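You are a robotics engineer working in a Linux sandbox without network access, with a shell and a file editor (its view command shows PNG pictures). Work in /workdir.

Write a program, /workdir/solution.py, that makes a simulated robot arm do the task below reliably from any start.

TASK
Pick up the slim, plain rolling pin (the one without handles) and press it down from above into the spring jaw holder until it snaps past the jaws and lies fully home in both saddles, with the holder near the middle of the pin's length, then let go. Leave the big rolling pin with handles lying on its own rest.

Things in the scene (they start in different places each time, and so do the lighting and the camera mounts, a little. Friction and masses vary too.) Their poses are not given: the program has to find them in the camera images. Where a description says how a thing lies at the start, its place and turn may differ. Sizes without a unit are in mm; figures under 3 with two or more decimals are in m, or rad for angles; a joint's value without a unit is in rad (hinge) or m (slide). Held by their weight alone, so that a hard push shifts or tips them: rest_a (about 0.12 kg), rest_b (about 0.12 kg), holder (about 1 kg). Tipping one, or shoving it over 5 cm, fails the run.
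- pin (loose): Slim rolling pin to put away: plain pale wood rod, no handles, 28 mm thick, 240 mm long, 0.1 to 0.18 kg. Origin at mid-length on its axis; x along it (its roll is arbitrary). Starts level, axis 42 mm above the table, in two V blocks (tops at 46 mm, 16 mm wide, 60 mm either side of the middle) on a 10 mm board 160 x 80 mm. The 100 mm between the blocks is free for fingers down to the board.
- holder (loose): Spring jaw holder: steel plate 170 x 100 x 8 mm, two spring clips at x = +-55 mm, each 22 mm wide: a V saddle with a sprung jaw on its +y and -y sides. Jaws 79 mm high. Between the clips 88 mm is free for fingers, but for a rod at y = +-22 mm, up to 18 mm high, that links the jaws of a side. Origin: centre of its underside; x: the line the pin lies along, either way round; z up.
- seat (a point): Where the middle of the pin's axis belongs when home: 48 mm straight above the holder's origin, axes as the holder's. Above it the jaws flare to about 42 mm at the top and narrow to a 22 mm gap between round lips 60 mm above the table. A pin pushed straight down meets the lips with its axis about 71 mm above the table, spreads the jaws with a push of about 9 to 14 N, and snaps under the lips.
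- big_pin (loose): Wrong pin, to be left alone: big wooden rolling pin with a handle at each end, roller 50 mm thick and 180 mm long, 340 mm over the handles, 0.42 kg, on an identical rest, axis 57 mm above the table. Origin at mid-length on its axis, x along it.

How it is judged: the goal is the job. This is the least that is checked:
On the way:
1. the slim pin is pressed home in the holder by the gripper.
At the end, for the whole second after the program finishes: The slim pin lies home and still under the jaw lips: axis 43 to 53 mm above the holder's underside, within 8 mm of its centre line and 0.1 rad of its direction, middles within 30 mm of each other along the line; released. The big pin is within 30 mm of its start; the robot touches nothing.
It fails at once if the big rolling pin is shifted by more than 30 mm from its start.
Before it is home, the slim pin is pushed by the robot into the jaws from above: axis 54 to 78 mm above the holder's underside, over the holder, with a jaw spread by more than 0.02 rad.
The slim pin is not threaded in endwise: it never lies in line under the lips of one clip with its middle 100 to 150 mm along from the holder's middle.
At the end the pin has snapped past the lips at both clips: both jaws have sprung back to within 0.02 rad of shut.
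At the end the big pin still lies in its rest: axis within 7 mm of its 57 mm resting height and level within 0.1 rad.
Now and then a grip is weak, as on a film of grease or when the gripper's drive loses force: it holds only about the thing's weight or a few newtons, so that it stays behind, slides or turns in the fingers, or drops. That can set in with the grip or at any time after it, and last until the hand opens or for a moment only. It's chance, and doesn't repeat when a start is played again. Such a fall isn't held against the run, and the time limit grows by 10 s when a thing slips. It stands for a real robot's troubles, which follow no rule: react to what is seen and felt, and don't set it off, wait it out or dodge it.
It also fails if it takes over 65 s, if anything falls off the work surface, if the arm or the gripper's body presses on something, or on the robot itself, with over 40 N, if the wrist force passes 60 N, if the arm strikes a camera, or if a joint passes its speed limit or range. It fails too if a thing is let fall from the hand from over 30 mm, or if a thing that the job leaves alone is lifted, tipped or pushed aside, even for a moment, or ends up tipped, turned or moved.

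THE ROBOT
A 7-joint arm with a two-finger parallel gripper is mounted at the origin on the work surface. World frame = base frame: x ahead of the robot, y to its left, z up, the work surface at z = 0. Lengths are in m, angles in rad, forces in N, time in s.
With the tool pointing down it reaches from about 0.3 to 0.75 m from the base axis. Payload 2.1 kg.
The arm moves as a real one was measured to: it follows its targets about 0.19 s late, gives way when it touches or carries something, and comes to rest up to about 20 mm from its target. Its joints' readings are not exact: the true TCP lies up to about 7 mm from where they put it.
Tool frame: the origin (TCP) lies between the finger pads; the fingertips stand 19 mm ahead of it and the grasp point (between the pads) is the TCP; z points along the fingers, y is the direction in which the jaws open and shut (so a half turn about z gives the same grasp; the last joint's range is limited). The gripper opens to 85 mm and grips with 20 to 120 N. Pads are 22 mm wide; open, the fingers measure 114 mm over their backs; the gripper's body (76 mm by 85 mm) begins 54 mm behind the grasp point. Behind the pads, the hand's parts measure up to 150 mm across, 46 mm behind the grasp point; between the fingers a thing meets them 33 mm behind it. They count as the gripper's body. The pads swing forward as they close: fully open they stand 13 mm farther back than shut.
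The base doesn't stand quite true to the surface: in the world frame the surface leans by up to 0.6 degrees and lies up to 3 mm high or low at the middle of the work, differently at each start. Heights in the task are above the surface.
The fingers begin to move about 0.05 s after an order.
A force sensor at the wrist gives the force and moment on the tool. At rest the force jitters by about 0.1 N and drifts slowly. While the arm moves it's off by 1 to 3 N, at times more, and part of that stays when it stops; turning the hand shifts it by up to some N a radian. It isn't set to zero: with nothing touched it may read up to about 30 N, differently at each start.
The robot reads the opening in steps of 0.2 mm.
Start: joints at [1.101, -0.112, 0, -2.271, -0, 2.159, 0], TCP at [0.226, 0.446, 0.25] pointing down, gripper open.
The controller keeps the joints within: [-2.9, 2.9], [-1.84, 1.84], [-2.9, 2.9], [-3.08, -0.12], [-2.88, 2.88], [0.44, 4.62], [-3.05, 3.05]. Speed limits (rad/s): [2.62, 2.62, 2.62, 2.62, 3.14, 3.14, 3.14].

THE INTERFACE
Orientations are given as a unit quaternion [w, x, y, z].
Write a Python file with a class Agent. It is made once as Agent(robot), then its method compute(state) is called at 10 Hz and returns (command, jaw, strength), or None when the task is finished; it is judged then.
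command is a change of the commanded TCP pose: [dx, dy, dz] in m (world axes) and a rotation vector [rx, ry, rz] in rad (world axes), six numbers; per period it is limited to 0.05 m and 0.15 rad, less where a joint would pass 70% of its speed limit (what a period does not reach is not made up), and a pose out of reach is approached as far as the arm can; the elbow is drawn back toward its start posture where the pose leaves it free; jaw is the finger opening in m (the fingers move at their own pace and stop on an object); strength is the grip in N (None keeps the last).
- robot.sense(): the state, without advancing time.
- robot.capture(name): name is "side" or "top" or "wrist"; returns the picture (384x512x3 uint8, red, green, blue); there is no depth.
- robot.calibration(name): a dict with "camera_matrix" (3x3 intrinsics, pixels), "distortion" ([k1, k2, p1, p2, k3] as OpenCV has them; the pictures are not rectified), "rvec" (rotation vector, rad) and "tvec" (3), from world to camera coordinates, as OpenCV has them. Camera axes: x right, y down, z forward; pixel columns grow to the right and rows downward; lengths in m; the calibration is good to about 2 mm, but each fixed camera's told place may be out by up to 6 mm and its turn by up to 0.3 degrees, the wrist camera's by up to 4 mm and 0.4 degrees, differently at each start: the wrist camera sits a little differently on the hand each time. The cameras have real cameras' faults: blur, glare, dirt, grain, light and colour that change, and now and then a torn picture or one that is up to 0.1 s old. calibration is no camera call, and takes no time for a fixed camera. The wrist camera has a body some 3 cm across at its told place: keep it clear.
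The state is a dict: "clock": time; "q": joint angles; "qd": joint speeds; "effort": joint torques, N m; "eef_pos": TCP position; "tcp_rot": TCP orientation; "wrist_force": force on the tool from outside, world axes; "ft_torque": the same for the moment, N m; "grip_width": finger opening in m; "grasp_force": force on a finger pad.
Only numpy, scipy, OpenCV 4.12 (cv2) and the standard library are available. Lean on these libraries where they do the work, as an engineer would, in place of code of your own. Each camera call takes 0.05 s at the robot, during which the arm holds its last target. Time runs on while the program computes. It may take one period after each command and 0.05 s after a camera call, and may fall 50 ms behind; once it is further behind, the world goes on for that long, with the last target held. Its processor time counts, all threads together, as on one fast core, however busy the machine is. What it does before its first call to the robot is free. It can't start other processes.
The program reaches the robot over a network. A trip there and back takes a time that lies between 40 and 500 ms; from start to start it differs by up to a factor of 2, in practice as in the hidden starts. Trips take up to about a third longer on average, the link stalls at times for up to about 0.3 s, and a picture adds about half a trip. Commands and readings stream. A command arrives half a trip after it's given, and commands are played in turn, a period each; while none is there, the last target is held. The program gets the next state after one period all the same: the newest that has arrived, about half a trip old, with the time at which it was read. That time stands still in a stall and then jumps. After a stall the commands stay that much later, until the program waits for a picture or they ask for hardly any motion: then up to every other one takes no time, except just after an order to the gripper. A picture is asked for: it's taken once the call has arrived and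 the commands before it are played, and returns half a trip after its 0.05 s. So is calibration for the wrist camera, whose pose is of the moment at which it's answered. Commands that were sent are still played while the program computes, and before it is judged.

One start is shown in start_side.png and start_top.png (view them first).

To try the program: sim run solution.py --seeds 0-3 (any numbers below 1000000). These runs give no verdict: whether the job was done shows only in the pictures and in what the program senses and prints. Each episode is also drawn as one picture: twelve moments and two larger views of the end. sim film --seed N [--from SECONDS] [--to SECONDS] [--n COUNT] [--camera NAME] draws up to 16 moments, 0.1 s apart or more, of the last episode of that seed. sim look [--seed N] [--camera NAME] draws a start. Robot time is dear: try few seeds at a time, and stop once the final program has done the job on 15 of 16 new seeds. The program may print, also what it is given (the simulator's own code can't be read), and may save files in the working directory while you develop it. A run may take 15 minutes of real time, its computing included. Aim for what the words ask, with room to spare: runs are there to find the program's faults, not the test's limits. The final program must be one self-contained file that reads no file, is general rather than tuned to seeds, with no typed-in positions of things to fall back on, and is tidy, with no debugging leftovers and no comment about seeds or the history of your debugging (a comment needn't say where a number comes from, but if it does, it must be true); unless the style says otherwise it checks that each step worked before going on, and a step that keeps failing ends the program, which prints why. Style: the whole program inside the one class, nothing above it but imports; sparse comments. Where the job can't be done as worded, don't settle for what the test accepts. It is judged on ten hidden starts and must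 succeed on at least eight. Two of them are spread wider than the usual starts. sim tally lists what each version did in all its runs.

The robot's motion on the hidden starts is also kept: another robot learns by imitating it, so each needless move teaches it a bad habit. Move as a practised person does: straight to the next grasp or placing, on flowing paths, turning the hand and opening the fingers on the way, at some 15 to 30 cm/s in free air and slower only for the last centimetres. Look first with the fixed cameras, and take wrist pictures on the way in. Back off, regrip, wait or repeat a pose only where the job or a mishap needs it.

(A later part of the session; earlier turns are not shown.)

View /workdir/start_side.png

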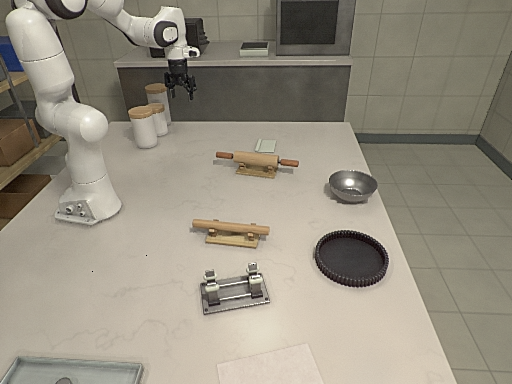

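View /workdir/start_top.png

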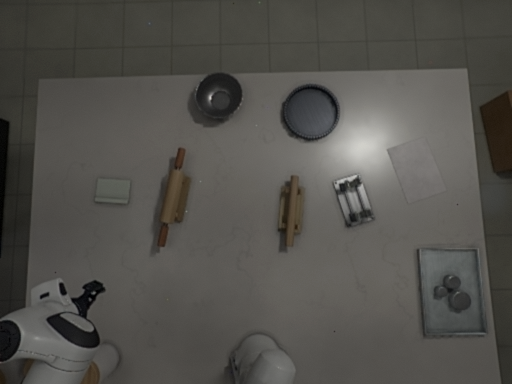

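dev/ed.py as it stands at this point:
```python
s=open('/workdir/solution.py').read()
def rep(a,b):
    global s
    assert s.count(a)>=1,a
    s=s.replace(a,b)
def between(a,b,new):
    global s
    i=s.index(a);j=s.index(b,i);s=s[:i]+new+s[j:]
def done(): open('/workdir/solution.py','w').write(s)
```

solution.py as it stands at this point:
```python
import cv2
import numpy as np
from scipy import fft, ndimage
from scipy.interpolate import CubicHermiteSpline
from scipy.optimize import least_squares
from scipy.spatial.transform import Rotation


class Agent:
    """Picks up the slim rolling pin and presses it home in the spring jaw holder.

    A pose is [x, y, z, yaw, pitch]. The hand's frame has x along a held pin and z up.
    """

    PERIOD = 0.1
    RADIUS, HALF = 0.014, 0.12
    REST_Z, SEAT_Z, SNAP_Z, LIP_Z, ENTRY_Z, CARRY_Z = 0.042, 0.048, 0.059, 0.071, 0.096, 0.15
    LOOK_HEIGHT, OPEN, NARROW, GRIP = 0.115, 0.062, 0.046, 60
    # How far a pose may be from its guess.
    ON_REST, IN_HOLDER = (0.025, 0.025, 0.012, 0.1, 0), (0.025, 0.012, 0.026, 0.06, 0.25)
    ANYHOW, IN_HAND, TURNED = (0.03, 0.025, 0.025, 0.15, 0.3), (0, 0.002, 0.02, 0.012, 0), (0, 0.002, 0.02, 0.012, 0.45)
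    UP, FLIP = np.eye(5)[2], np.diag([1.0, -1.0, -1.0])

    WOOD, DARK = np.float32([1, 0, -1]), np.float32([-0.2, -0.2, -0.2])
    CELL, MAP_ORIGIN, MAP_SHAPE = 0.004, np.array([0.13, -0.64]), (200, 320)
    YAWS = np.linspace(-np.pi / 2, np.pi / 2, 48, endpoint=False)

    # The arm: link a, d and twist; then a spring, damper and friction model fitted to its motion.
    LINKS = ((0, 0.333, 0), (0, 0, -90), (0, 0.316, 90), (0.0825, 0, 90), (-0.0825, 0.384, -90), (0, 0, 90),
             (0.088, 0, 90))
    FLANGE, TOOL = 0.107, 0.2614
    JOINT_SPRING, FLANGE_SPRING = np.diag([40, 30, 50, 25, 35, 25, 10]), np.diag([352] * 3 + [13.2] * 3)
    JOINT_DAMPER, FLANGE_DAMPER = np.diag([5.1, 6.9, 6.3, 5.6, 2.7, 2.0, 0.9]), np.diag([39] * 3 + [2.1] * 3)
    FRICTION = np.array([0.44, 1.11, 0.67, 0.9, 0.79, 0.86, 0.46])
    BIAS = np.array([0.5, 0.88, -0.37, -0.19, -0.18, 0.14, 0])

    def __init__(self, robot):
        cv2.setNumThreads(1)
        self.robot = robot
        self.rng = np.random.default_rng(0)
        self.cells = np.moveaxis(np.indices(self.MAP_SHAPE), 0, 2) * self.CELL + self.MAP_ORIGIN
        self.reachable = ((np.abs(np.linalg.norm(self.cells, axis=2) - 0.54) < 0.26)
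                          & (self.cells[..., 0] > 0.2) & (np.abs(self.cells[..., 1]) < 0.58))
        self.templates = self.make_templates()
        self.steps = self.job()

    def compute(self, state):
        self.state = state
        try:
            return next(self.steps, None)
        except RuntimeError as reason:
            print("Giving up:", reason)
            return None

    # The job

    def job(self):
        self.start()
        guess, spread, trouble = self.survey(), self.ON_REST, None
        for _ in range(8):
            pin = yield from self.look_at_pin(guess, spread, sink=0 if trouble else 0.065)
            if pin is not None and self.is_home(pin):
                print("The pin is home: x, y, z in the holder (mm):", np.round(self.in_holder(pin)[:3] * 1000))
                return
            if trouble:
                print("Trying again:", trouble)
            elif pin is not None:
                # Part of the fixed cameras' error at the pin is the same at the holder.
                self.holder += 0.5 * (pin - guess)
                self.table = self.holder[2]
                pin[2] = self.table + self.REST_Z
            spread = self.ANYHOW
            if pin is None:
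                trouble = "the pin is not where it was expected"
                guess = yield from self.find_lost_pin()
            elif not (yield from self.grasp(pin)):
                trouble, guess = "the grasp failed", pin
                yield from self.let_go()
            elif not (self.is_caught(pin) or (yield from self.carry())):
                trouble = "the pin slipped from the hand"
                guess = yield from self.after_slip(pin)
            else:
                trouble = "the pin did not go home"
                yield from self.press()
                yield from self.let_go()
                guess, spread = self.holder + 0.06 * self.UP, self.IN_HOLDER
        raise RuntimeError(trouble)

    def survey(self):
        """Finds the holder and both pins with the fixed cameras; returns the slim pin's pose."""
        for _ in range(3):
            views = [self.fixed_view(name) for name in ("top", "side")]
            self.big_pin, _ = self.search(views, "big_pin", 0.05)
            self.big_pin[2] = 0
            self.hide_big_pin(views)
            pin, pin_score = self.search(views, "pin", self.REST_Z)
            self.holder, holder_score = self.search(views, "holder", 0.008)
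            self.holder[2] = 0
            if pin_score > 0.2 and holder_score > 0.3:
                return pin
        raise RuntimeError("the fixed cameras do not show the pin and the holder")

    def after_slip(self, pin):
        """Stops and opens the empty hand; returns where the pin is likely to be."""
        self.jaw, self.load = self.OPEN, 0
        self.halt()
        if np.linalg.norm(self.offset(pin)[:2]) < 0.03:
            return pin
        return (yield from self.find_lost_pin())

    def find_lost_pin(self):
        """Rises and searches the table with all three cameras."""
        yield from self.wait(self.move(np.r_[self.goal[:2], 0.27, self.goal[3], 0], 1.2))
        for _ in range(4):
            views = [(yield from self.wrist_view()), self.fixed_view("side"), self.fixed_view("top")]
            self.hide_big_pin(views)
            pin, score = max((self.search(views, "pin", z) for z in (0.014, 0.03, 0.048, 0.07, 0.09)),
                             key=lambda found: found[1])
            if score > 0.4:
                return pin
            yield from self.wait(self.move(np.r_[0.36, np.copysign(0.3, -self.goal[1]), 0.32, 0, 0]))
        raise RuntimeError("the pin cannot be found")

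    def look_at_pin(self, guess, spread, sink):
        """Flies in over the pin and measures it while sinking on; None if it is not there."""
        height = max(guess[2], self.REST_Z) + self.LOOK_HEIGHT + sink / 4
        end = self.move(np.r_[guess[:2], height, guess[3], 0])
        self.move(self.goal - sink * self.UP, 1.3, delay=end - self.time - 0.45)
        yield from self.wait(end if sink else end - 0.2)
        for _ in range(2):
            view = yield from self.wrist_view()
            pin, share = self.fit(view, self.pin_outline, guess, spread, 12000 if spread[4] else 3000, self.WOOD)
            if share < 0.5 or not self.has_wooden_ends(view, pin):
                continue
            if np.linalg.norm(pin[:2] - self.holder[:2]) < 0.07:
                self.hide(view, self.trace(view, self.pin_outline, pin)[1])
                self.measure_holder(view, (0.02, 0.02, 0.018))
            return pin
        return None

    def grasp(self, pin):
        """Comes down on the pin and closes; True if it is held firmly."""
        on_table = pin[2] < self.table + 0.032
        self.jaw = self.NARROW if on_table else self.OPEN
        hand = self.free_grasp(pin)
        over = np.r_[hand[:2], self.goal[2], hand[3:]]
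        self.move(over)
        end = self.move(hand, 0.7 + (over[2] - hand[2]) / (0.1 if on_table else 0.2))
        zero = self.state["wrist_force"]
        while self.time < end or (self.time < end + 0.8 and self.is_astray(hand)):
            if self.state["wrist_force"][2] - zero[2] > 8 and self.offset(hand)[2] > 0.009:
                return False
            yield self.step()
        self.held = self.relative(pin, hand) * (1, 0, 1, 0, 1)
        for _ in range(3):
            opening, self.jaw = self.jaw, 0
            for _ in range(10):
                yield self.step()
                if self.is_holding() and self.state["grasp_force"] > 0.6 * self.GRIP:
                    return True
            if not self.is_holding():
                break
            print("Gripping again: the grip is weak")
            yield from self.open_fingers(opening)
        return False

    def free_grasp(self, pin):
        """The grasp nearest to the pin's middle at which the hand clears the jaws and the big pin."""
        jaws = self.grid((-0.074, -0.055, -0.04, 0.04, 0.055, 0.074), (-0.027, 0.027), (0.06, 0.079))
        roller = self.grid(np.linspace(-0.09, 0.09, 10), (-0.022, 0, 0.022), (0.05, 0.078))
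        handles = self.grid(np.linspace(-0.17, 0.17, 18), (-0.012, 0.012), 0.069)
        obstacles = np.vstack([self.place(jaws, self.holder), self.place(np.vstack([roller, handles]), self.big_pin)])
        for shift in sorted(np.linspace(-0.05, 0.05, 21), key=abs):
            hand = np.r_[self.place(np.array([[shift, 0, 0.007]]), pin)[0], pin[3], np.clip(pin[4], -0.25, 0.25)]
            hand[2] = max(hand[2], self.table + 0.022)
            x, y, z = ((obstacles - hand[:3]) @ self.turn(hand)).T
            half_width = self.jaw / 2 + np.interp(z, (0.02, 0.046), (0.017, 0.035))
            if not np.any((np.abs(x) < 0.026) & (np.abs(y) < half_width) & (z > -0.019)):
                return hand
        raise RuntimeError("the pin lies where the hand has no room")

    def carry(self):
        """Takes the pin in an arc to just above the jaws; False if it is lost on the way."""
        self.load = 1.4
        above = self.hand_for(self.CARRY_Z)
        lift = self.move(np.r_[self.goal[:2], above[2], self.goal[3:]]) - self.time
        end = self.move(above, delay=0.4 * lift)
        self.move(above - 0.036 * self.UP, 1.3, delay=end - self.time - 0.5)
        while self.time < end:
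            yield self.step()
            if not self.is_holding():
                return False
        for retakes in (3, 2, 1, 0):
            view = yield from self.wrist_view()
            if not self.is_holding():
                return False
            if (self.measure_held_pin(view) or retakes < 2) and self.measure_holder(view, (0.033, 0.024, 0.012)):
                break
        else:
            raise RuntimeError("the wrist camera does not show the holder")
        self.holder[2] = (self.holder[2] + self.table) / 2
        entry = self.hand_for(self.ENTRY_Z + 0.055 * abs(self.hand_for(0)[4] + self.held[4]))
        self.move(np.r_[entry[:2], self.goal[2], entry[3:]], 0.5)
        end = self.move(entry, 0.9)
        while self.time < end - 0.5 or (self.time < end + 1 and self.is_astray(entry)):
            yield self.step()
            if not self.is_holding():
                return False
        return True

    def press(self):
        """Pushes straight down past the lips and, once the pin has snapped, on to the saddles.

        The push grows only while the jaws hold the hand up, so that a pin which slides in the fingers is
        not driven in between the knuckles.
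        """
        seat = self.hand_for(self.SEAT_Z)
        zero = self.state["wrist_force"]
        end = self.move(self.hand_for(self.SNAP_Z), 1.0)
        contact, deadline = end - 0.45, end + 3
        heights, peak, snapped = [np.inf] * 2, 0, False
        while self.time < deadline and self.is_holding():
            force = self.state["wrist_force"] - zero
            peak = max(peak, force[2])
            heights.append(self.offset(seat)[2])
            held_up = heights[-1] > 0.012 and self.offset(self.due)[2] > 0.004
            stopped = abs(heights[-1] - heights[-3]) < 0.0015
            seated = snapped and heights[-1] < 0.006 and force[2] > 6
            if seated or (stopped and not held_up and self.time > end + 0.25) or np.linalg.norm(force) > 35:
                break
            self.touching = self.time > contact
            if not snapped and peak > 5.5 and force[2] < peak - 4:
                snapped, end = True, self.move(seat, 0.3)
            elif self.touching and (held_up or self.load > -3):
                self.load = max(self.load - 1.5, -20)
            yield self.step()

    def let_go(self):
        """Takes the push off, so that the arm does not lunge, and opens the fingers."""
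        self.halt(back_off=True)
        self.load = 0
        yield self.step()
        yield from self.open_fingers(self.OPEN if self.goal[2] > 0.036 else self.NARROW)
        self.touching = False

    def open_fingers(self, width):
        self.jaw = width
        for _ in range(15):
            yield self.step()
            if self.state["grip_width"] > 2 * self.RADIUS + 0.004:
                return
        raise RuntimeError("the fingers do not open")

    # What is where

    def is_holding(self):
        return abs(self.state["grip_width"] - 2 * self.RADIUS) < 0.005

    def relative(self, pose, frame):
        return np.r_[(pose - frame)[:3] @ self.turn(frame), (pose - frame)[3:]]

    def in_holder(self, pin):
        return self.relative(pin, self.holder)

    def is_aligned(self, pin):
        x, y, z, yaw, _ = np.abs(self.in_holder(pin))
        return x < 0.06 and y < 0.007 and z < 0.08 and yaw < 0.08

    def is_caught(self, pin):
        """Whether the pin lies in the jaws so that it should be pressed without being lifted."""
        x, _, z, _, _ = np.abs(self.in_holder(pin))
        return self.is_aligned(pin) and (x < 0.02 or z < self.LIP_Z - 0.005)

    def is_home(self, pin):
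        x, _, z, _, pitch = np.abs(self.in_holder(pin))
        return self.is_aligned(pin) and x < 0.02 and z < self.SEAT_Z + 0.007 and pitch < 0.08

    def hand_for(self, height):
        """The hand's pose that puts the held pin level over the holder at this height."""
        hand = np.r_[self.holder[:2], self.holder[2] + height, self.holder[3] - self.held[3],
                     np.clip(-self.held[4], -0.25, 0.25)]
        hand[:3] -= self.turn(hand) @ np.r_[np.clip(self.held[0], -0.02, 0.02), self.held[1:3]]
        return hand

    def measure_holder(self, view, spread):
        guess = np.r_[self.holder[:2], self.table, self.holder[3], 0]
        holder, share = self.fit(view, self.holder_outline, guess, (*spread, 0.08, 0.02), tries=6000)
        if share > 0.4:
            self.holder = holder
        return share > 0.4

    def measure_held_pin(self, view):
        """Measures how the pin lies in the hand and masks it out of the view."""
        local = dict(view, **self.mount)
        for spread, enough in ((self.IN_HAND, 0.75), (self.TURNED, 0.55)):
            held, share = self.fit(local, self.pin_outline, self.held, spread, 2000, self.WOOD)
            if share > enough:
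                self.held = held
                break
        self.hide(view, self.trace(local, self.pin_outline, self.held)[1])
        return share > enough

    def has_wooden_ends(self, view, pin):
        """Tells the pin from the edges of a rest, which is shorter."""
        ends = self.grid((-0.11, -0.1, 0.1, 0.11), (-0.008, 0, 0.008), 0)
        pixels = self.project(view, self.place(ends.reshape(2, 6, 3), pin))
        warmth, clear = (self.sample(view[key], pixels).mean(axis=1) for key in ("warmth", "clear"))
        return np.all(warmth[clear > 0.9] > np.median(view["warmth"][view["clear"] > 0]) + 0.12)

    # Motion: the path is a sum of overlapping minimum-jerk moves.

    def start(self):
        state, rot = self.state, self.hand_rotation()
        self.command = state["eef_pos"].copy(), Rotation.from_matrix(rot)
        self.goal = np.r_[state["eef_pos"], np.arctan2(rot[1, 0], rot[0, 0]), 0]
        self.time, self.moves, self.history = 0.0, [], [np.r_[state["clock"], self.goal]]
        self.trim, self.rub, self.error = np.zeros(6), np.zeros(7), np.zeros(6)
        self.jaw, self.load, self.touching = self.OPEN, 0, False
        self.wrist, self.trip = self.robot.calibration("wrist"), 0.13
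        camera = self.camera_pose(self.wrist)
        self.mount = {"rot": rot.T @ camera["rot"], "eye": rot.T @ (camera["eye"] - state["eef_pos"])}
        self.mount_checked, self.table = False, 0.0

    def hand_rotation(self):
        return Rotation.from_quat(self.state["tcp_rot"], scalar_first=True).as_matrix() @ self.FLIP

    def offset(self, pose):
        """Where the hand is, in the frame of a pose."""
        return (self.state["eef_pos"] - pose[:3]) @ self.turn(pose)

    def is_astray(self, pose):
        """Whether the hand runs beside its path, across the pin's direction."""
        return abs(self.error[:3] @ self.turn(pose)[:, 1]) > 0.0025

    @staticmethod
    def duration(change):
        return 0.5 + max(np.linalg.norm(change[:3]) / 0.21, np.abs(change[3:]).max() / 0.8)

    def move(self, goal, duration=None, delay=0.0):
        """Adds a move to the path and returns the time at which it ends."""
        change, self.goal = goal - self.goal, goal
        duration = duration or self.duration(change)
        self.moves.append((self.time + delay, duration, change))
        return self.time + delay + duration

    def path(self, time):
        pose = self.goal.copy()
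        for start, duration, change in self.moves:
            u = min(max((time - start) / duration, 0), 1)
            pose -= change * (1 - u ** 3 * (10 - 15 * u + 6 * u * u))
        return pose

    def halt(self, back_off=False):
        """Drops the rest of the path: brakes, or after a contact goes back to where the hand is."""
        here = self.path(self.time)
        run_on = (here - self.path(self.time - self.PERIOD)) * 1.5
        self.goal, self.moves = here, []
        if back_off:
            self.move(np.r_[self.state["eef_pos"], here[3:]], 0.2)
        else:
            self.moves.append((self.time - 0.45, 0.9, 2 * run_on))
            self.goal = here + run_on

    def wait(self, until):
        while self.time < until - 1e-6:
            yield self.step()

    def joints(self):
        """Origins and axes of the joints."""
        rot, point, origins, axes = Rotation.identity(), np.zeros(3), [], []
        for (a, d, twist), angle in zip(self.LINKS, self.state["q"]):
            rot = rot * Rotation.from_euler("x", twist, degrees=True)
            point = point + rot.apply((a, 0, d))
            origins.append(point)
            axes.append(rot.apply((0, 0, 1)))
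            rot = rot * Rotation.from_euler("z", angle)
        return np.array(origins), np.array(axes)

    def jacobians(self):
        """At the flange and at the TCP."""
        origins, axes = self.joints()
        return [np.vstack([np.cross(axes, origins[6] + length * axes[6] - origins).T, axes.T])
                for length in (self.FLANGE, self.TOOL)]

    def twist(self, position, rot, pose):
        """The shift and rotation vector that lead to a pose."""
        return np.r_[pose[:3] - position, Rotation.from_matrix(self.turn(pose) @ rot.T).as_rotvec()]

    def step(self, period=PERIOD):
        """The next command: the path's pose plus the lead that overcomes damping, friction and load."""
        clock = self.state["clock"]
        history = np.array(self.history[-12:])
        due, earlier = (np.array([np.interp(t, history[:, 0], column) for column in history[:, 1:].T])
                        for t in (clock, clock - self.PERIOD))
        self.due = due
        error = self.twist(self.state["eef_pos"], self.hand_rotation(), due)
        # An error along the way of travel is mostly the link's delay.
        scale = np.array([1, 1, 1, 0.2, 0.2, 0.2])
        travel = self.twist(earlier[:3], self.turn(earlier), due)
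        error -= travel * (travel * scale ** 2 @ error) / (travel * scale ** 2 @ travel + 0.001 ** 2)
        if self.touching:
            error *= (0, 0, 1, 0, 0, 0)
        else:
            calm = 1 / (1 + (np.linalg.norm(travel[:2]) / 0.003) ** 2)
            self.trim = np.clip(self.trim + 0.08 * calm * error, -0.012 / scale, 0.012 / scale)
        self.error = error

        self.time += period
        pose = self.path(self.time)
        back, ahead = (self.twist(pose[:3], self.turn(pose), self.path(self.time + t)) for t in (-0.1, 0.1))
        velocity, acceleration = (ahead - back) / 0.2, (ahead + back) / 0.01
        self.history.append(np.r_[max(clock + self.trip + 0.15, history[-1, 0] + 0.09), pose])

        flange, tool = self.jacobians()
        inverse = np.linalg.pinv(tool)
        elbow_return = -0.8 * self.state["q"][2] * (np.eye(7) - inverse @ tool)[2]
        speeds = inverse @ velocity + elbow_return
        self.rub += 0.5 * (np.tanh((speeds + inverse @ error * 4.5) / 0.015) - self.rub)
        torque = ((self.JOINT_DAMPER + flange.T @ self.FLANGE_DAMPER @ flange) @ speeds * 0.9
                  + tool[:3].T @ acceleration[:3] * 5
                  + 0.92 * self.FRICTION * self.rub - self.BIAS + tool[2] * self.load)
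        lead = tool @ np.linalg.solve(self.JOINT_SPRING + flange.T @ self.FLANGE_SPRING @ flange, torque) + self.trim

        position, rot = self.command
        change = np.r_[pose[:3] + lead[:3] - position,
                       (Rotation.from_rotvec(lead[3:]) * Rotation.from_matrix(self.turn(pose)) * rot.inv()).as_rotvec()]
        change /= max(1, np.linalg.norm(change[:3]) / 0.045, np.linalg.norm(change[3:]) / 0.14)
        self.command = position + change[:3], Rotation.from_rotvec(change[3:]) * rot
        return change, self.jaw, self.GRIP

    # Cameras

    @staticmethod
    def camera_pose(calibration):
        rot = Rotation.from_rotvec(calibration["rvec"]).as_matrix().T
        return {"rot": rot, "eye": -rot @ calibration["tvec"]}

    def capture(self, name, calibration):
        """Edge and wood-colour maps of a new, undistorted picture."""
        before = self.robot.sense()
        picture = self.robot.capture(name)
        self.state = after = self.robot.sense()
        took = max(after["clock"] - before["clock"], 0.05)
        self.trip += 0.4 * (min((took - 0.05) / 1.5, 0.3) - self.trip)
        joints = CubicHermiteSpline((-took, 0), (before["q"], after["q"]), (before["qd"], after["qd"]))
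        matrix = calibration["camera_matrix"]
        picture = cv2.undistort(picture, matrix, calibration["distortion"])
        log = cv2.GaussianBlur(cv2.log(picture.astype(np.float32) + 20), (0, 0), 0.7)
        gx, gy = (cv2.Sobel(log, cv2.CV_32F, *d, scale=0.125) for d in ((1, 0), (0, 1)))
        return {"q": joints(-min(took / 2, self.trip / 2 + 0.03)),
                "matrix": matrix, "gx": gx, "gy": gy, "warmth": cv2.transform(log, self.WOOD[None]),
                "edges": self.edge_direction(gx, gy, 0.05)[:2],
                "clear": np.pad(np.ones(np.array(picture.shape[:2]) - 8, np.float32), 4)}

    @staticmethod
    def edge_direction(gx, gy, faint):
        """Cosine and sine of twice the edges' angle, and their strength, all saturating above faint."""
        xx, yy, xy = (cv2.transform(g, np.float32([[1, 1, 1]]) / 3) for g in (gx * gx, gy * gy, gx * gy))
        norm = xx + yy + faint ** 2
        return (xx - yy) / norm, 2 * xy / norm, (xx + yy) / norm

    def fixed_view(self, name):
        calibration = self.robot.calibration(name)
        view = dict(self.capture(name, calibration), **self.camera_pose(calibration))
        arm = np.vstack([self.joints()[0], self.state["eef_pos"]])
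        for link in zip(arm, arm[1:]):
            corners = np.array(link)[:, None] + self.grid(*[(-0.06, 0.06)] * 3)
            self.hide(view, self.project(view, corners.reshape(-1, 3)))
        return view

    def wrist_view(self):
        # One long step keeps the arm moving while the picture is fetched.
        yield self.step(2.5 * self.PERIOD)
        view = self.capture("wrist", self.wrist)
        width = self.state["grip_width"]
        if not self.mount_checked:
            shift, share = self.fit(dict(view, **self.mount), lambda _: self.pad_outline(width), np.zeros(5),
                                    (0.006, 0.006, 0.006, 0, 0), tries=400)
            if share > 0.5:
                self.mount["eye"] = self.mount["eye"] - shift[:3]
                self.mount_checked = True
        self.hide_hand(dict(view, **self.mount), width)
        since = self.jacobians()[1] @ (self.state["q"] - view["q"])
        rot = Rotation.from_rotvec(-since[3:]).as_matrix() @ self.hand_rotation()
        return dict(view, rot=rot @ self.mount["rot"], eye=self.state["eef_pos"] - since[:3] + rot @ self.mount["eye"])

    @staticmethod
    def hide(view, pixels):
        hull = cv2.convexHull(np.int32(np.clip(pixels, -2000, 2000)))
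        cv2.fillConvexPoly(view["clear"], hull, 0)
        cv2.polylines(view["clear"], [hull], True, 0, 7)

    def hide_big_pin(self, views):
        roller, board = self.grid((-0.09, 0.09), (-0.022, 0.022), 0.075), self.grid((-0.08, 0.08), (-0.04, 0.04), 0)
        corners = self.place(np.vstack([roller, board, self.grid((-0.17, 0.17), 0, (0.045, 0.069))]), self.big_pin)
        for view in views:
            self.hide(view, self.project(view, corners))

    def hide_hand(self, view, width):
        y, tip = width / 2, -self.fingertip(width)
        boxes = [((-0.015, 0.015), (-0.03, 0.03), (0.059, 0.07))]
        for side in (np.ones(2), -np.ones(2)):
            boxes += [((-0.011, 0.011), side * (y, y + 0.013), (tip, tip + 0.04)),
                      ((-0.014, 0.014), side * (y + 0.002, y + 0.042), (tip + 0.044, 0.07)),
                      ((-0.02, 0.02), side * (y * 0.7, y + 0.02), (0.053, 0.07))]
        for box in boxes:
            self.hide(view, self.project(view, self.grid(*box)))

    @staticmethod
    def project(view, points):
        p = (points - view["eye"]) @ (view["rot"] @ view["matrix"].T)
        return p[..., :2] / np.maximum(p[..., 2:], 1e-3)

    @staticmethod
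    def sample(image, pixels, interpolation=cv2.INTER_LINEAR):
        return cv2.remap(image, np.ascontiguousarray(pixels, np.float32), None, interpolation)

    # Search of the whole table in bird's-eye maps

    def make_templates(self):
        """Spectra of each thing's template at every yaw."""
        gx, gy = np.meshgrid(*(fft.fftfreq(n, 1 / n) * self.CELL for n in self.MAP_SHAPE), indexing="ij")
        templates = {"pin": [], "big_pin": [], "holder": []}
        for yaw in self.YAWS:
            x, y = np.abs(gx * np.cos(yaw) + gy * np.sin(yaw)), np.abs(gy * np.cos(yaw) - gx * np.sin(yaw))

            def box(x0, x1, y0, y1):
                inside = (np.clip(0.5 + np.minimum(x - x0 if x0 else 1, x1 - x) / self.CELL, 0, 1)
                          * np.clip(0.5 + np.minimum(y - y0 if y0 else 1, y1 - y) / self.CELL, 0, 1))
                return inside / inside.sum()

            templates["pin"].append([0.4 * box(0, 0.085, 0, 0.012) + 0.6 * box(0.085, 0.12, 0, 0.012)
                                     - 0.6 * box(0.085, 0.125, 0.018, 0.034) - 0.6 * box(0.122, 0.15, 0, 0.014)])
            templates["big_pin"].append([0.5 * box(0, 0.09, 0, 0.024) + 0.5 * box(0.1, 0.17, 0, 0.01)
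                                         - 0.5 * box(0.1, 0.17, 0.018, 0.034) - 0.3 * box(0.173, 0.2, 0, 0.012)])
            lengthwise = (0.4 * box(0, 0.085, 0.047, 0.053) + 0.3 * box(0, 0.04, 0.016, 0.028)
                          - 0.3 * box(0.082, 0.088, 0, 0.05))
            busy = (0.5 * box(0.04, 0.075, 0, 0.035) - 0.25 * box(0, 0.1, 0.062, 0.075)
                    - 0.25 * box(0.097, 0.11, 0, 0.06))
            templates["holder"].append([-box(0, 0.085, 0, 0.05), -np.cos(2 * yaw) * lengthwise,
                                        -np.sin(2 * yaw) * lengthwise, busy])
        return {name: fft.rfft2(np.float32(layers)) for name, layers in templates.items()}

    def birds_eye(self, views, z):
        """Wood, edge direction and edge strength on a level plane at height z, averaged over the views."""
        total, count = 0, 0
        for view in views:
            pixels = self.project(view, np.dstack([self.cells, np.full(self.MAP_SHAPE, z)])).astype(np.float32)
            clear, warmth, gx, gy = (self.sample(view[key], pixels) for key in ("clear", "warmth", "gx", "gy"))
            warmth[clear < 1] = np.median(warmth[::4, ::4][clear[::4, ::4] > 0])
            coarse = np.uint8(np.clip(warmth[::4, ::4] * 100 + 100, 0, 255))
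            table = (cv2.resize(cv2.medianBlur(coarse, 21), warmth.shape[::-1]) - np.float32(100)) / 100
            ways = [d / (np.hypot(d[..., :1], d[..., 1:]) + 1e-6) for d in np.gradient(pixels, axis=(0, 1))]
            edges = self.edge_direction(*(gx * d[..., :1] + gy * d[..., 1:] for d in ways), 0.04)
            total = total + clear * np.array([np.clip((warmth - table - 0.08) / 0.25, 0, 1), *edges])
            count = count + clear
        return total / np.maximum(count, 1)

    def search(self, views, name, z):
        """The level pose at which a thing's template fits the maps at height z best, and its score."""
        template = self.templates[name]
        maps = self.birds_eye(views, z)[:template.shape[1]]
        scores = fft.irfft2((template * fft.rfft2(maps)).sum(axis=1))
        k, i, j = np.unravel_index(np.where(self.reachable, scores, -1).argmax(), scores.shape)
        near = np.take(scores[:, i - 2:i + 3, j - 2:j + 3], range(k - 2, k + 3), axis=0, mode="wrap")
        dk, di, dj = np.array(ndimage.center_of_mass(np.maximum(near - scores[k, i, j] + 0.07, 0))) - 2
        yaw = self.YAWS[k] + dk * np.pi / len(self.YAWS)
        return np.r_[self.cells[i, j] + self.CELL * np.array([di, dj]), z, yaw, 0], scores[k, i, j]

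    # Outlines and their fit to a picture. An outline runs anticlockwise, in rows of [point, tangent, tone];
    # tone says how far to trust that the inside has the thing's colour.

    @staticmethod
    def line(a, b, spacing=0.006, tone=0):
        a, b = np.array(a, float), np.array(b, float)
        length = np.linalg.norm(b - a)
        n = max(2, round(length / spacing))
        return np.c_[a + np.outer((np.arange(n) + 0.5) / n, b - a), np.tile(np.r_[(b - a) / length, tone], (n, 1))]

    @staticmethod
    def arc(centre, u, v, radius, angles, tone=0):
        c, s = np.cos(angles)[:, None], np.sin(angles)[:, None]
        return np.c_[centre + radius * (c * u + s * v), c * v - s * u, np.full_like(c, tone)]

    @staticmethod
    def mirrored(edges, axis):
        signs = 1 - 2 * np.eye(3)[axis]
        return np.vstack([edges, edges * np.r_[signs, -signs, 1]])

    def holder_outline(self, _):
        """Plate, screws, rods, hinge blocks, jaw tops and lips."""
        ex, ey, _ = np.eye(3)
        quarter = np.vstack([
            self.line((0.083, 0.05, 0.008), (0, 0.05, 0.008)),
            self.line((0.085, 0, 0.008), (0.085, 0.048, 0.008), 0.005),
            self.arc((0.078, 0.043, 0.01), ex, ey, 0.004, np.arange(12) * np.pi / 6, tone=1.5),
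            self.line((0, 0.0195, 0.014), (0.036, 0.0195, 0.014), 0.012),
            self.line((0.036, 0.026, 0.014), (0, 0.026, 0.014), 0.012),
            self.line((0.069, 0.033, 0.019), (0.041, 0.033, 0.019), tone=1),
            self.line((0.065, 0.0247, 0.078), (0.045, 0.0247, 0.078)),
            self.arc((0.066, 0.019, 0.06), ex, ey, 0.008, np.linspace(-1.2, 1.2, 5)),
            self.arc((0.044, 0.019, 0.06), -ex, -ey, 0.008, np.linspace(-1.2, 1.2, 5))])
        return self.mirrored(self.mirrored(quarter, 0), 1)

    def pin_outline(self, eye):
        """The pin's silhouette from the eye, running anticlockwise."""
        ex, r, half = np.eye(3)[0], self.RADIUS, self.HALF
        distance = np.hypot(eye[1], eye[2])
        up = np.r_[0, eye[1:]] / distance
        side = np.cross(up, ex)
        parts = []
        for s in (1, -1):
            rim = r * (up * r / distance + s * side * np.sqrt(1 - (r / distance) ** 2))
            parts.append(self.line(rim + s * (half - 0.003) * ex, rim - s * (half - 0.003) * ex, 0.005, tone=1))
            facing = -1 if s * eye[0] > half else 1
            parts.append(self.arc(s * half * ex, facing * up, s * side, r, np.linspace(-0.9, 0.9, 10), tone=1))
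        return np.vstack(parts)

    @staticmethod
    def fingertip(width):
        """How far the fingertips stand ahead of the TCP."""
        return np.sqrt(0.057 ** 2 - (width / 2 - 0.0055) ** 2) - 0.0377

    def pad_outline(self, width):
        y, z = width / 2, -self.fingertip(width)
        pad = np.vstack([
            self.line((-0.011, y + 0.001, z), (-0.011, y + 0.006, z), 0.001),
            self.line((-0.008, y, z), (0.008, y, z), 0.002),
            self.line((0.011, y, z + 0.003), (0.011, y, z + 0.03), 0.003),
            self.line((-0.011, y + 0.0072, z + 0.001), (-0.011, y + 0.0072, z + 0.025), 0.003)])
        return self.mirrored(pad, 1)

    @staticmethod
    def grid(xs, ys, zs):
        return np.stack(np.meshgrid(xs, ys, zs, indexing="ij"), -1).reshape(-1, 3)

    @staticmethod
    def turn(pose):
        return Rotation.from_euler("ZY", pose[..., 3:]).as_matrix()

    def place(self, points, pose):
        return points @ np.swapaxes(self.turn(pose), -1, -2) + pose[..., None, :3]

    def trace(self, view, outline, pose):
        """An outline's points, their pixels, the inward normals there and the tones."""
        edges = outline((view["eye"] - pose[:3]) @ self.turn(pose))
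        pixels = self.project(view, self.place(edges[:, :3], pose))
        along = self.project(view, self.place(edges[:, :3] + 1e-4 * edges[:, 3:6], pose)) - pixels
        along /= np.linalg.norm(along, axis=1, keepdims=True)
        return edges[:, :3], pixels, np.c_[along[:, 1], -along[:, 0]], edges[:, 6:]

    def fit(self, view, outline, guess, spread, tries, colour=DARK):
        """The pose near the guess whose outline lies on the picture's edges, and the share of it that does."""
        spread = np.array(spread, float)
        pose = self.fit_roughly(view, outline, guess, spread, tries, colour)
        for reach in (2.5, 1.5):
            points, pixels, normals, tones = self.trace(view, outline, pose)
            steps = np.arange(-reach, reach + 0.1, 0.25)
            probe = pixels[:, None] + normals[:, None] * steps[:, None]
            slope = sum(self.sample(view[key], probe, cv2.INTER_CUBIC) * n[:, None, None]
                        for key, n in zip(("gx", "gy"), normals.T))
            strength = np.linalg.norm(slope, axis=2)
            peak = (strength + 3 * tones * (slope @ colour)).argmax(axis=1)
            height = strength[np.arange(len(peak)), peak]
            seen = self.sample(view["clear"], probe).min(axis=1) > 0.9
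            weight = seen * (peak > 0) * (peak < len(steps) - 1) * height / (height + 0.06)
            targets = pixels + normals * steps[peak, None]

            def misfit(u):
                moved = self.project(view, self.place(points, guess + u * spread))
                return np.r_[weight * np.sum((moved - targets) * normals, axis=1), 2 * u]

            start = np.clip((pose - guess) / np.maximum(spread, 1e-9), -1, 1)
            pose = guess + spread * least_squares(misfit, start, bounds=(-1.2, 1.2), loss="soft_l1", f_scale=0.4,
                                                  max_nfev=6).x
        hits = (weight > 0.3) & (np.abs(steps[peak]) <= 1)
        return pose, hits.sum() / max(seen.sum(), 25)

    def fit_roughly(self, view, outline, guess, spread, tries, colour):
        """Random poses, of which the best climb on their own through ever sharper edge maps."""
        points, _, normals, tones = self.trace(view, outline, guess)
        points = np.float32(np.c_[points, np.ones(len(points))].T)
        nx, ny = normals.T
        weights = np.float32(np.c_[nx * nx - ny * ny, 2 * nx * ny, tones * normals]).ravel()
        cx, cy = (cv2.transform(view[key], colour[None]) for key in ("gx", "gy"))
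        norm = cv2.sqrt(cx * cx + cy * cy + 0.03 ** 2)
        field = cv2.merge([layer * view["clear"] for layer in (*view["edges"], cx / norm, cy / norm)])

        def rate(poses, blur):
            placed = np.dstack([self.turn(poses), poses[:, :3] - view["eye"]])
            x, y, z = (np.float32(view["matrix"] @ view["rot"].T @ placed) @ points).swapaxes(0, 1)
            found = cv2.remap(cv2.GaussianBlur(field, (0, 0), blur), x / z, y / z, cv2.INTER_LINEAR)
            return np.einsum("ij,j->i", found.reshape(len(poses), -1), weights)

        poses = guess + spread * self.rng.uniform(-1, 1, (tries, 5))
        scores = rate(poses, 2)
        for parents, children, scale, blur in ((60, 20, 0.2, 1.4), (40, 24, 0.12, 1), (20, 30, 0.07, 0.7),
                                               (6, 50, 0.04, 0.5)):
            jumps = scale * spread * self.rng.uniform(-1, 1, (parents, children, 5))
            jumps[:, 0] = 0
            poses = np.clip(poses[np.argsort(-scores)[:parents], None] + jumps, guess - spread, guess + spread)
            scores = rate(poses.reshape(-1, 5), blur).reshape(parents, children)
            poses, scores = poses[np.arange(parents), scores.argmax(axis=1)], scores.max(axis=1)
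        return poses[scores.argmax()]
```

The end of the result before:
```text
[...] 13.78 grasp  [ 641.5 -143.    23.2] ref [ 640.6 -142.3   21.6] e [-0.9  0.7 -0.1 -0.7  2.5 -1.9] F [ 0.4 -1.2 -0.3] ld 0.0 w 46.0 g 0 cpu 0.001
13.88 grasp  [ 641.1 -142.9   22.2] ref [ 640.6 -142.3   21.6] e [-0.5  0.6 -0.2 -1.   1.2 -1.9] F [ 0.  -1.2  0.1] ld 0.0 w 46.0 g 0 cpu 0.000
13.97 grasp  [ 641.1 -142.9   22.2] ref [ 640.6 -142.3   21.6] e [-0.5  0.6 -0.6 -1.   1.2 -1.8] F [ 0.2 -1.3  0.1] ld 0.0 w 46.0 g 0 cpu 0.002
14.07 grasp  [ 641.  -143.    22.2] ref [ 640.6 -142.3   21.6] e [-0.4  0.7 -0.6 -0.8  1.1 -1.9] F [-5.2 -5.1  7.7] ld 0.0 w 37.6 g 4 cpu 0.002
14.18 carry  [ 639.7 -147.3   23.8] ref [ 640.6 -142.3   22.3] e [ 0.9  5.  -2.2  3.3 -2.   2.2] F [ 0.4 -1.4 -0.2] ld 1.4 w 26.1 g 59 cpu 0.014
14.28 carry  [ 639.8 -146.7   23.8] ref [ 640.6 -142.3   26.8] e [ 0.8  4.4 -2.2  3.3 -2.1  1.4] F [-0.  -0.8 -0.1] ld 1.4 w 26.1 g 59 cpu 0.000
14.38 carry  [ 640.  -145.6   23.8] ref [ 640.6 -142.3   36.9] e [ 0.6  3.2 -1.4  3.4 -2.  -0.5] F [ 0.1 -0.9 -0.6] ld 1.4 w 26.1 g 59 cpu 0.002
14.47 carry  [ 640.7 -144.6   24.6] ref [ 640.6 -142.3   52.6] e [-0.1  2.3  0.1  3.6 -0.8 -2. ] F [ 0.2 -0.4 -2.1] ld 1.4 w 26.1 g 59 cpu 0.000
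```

```bash
cd /workdir/dev && python3 - <<'E'
from ed import *
rep('''                print("The pin is home: x, y, z in the holder (mm):", np.round(self.in_holder(pin)[:3] * 1000))
''','''                x, _, z = np.abs(self.in_holder(pin)[:3]) * 1000
                print(f"The pin is home, {x:.0f} mm off the middle and {z:.0f} mm above the holder's underside.")
''')
rep("z < self.SEAT_Z + 0.007","z < self.SEAT_Z + 0.008")
rep('''            self.big_pin, _ = self.search(views, "big_pin", 0.05)
            self.big_pin[2] = 0
            self.hide_big_pin(views)
            pin, pin_score = self.search(views, "pin", self.REST_Z)
            self.holder, holder_score = self.search(views, "holder", 0.008)
            self.holder[2] = 0
''','''            self.big_pin = self.search(views, "big_pin", 0.05)[0] - 0.05 * self.UP
            self.hide_big_pin(views)
            pin, pin_score = self.search(views, "pin", self.REST_Z)
            plate, holder_score = self.search(views, "holder", 0.008)
            self.holder = plate - 0.008 * self.UP
''')
rep('''    ANYHOW, IN_HAND, TURNED = (0.03, 0.025, 0.025, 0.15, 0.3), (0, 0.002, 0.02, 0.012, 0), (0, 0.002, 0.02, 0.012, 0.45)
''','''    IN_HAND, TURNED = (0, 0.002, 0.02, 0.012, 0), (0, 0.002, 0.02, 0.012, 0.45)
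    ANYHOW = (0.03, 0.025, 0.025, 0.15, 0.3)

''')
rep('''    UP, FLIP = np.eye(5)[2], np.diag([1.0, -1.0, -1.0])

''','''    UP, FLIP = np.eye(5)[2], np.diag([1.0, -1.0, -1.0])
''')
for d in ['''        """Finds the holder and both pins with the fixed cameras; returns the slim pin's pose."""\n''',
'''        """Rises and searches the table with all three cameras."""\n''',
'''        """Measures how the pin lies in the hand and masks it out of the view."""\n''',
'''        """Origins and axes of the joints."""\n''',
'''        """The shift and rotation vector that lead to a pose."""\n''',
'''        """Edge and wood-colour maps of a new, undistorted picture."""\n''',
'''        """Spectra of each thing's template at every yaw."""\n''',
'''        """The pin's silhouette from the eye, running anticlockwise."""\n''',
'''        """How far the fingertips stand ahead of the TCP."""\n''',
'''        """Where the hand is, in the frame of a pose."""\n''',
'''        """Whether the hand runs beside its path, across the pin's direction."""\n''',
'''        """At the flange and at the TCP."""\n''',
'''        """An outline's points, their pixels, the inward normals there and the tones."""\n''',
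'''        """The hand's pose that puts the held pin level over the holder at this height."""\n''',
'''        """The level pose at which a thing's template fits the maps at height z best, and its score."""\n''',
'''        """Comes down on the pin and closes; True if it is held firmly."""\n''',
'''        """Stops and opens the empty hand; returns where the pin is likely to be."""\n''',
]: rep(d,'')
rep("def hand_for(self, height)","def hand_for(self, pin_height)");rep("self.holder[2] + height, self","self.holder[2] + pin_height, self")
rep('''    def in_holder(self, pin):
        return self.relative(pin, self.holder)
''','''    def in_holder(self, pin):
        return self.relative(pin, self.holder)
''')
done()
E
cd ..; awk 'length>120{print FILENAME": "FNR}' solution.py; python3 -m pyflakes solution.py 2>/dev/null; grep -c '' solution.py; grep -n '#\|"""' solution.py | wc -l; for n in $(grep -oE '\b[A-Z][A-Z_]{1,}\b' solution.py | sort -u); do c=$(grep -c "\b$n\b" solution.py); [ $c -lt 2 ] && echo unused $n; done; sed -n 1,215p solution.py
```

```text
688
30
unused INTER_CUBIC
unused ZY
import cv2
import numpy as np
from scipy import fft, ndimage
from scipy.interpolate import CubicHermiteSpline
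from scipy.optimize import least_squares
from scipy.spatial.transform import Rotation


class Agent:
    """Picks up the slim rolling pin and presses it home in the spring jaw holder.

    A pose is [x, y, z, yaw, pitch]. The hand's frame has x along a held pin and z up.
    """

    PERIOD = 0.1
    RADIUS, HALF = 0.014, 0.12
    REST_Z, SEAT_Z, SNAP_Z, LIP_Z, ENTRY_Z, CARRY_Z = 0.042, 0.048, 0.059, 0.071, 0.096, 0.15
    LOOK_HEIGHT, OPEN, NARROW, GRIP = 0.115, 0.062, 0.046, 60
    # How far a pose may be from its guess.
    ON_REST, IN_HOLDER = (0.025, 0.025, 0.012, 0.1, 0), (0.025, 0.012, 0.026, 0.06, 0.25)
    IN_HAND, TURNED = (0, 0.002, 0.02, 0.012, 0), (0, 0.002, 0.02, 0.012, 0.45)
    ANYHOW = (0.03, 0.025, 0.025, 0.15, 0.3)

    UP, FLIP = np.eye(5)[2], np.diag([1.0, -1.0, -1.0])
    WOOD, DARK = np.float32([1, 0, -1]), np.float32([-0.2, -0.2, -0.2])
    CELL, MAP_ORIGIN, MAP_SHAPE = 0.004, np.array([0.13, -0.64]), (200, 320)
    YAWS = np.linspace(-np.pi / 2, np.pi / 2, 48, endpoint=False)

    # The arm: link a, d and twist; then a spring, damper and friction model fitted to its motion.
    LINKS = ((0, 0.333, 0), (0, 0, -90), (0, 0.316, 90), (0.0825, 0, 90), (-0.0825, 0.384, -90), (0, 0, 90),
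             (0.088, 0, 90))
    FLANGE, TOOL = 0.107, 0.2614
    JOINT_SPRING, FLANGE_SPRING = np.diag([40, 30, 50, 25, 35, 25, 10]), np.diag([352] * 3 + [13.2] * 3)
    JOINT_DAMPER, FLANGE_DAMPER = np.diag([5.1, 6.9, 6.3, 5.6, 2.7, 2.0, 0.9]), np.diag([39] * 3 + [2.1] * 3)
    FRICTION = np.array([0.44, 1.11, 0.67, 0.9, 0.79, 0.86, 0.46])
    BIAS = np.array([0.5, 0.88, -0.37, -0.19, -0.18, 0.14, 0])

    def __init__(self, robot):
        cv2.setNumThreads(1)
        self.robot = robot
        self.rng = np.random.default_rng(0)
        self.cells = np.moveaxis(np.indices(self.MAP_SHAPE), 0, 2) * self.CELL + self.MAP_ORIGIN
        self.reachable = ((np.abs(np.linalg.norm(self.cells, axis=2) - 0.54) < 0.26)
                          & (self.cells[..., 0] > 0.2) & (np.abs(self.cells[..., 1]) < 0.58))
        self.templates = self.make_templates()
        self.steps = self.job()

    def compute(self, state):
        self.state = state
        try:
            return next(self.steps, None)
        except RuntimeError as reason:
            print("Giving up:", reason)
            return None

    # The job

    def job(self):
        self.start()
        guess, spread, trouble = self.survey(), self.ON_REST, None
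        for _ in range(8):
            pin = yield from self.look_at_pin(guess, spread, sink=0 if trouble else 0.065)
            if pin is not None and self.is_home(pin):
                x, _, z = np.abs(self.in_holder(pin)[:3]) * 1000
                print(f"The pin is home, {x:.0f} mm off the middle and {z:.0f} mm above the holder's underside.")
                return
            if trouble:
                print("Trying again:", trouble)
            elif pin is not None:
                # Part of the fixed cameras' error at the pin is the same at the holder.
                self.holder += 0.5 * (pin - guess)
                self.table = self.holder[2]
                pin[2] = self.table + self.REST_Z
            spread = self.ANYHOW
            if pin is None:
                trouble = "the pin is not where it was expected"
                guess = yield from self.find_lost_pin()
            elif not (yield from self.grasp(pin)):
                trouble, guess = "the grasp failed", pin
                yield from self.let_go()
            elif not (self.is_caught(pin) or (yield from self.carry())):
                trouble = "the pin slipped from the hand"
                guess = yield from self.after_slip(pin)
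            else:
                trouble = "the pin did not go home"
                yield from self.press()
                yield from self.let_go()
                guess, spread = self.holder + 0.06 * self.UP, self.IN_HOLDER
        raise RuntimeError(trouble)

    def survey(self):
        for _ in range(3):
            views = [self.fixed_view(name) for name in ("top", "side")]
            self.big_pin = self.search(views, "big_pin", 0.05)[0] - 0.05 * self.UP
            self.hide_big_pin(views)
            pin, pin_score = self.search(views, "pin", self.REST_Z)
            plate, holder_score = self.search(views, "holder", 0.008)
            self.holder = plate - 0.008 * self.UP
            if pin_score > 0.2 and holder_score > 0.3:
                return pin
        raise RuntimeError("the fixed cameras do not show the pin and the holder")

    def after_slip(self, pin):
        self.jaw, self.load = self.OPEN, 0
        self.halt()
        if np.linalg.norm(self.offset(pin)[:2]) < 0.03:
            return pin
        return (yield from self.find_lost_pin())

    def find_lost_pin(self):
        yield from self.wait(self.move(np.r_[self.goal[:2], 0.27, self.goal[3], 0], 1.2))
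        for _ in range(4):
            views = [(yield from self.wrist_view()), self.fixed_view("side"), self.fixed_view("top")]
            self.hide_big_pin(views)
            pin, score = max((self.search(views, "pin", z) for z in (0.014, 0.03, 0.048, 0.07, 0.09)),
                             key=lambda found: found[1])
            if score > 0.4:
                return pin
            yield from self.wait(self.move(np.r_[0.36, np.copysign(0.3, -self.goal[1]), 0.32, 0, 0]))
        raise RuntimeError("the pin cannot be found")

    def look_at_pin(self, guess, spread, sink):
        """Flies in over the pin and measures it while sinking on; None if it is not there."""
        height = max(guess[2], self.REST_Z) + self.LOOK_HEIGHT + sink / 4
        end = self.move(np.r_[guess[:2], height, guess[3], 0])
        self.move(self.goal - sink * self.UP, 1.3, delay=end - self.time - 0.45)
        yield from self.wait(end if sink else end - 0.2)
        for _ in range(2):
            view = yield from self.wrist_view()
            pin, share = self.fit(view, self.pin_outline, guess, spread, 12000 if spread[4] else 3000, self.WOOD)
            if share < 0.5 or not self.has_wooden_ends(view, pin):
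                continue
            if np.linalg.norm(pin[:2] - self.holder[:2]) < 0.07:
                self.hide(view, self.trace(view, self.pin_outline, pin)[1])
                self.measure_holder(view, (0.02, 0.02, 0.018))
            return pin
        return None

    def grasp(self, pin):
        on_table = pin[2] < self.table + 0.032
        self.jaw = self.NARROW if on_table else self.OPEN
        hand = self.free_grasp(pin)
        over = np.r_[hand[:2], self.goal[2], hand[3:]]
        self.move(over)
        end = self.move(hand, 0.7 + (over[2] - hand[2]) / (0.1 if on_table else 0.2))
        zero = self.state["wrist_force"]
        while self.time < end or (self.time < end + 0.8 and self.is_astray(hand)):
            if self.state["wrist_force"][2] - zero[2] > 8 and self.offset(hand)[2] > 0.009:
                return False
            yield self.step()
        self.held = self.relative(pin, hand) * (1, 0, 1, 0, 1)
        for _ in range(3):
            opening, self.jaw = self.jaw, 0
            for _ in range(10):
                yield self.step()
                if self.is_holding() and self.state["grasp_force"] > 0.6 * self.GRIP:
                    return True
            if not self.is_holding():
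                break
            print("Gripping again: the grip is weak")
            yield from self.open_fingers(opening)
        return False

    def free_grasp(self, pin):
        """The grasp nearest to the pin's middle at which the hand clears the jaws and the big pin."""
        jaws = self.grid((-0.074, -0.055, -0.04, 0.04, 0.055, 0.074), (-0.027, 0.027), (0.06, 0.079))
        roller = self.grid(np.linspace(-0.09, 0.09, 10), (-0.022, 0, 0.022), (0.05, 0.078))
        handles = self.grid(np.linspace(-0.17, 0.17, 18), (-0.012, 0.012), 0.069)
        obstacles = np.vstack([self.place(jaws, self.holder), self.place(np.vstack([roller, handles]), self.big_pin)])
        for shift in sorted(np.linspace(-0.05, 0.05, 21), key=abs):
            hand = np.r_[self.place(np.array([[shift, 0, 0.007]]), pin)[0], pin[3], np.clip(pin[4], -0.25, 0.25)]
            hand[2] = max(hand[2], self.table + 0.022)
            x, y, z = ((obstacles - hand[:3]) @ self.turn(hand)).T
            half_width = self.jaw / 2 + np.interp(z, (0.02, 0.046), (0.017, 0.035))
            if not np.any((np.abs(x) < 0.026) & (np.abs(y) < half_width) & (z > -0.019)):
                return hand
        raise RuntimeError("the pin lies where the hand has no room")

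    def carry(self):
        """Takes the pin in an arc to just above the jaws; False if it is lost on the way."""
        self.load = 1.4
        above = self.hand_for(self.CARRY_Z)
        lift = self.move(np.r_[self.goal[:2], above[2], self.goal[3:]]) - self.time
        end = self.move(above, delay=0.4 * lift)
        self.move(above - 0.036 * self.UP, 1.3, delay=end - self.time - 0.5)
        while self.time < end:
            yield self.step()
            if not self.is_holding():
                return False
        for retakes in (3, 2, 1, 0):
            view = yield from self.wrist_view()
            if not self.is_holding():
                return False
            if (self.measure_held_pin(view) or retakes < 2) and self.measure_holder(view, (0.033, 0.024, 0.012)):
                break
        else:
            raise RuntimeError("the wrist camera does not show the holder")
        self.holder[2] = (self.holder[2] + self.table) / 2
        entry = self.hand_for(self.ENTRY_Z + 0.055 * abs(self.hand_for(0)[4] + self.held[4]))
        self.move(np.r_[entry[:2], self.goal[2], entry[3:]], 0.5)
        end = self.move(entry, 0.9)
        while self.time < end - 0.5 or (self.time < end + 1 and self.is_astray(entry)):
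            yield self.step()
            if not self.is_holding():
                return False
        return True

    def press(self):
        """Pushes straight down past the lips and, once the pin has snapped, on to the saddles.

        The push grows only while the jaws hold the hand up, so that a pin which slides in the fingers is
        not driven in between the knuckles.
        """
        seat = self.hand_for(self.SEAT_Z)
        zero = self.state["wrist_force"]
```

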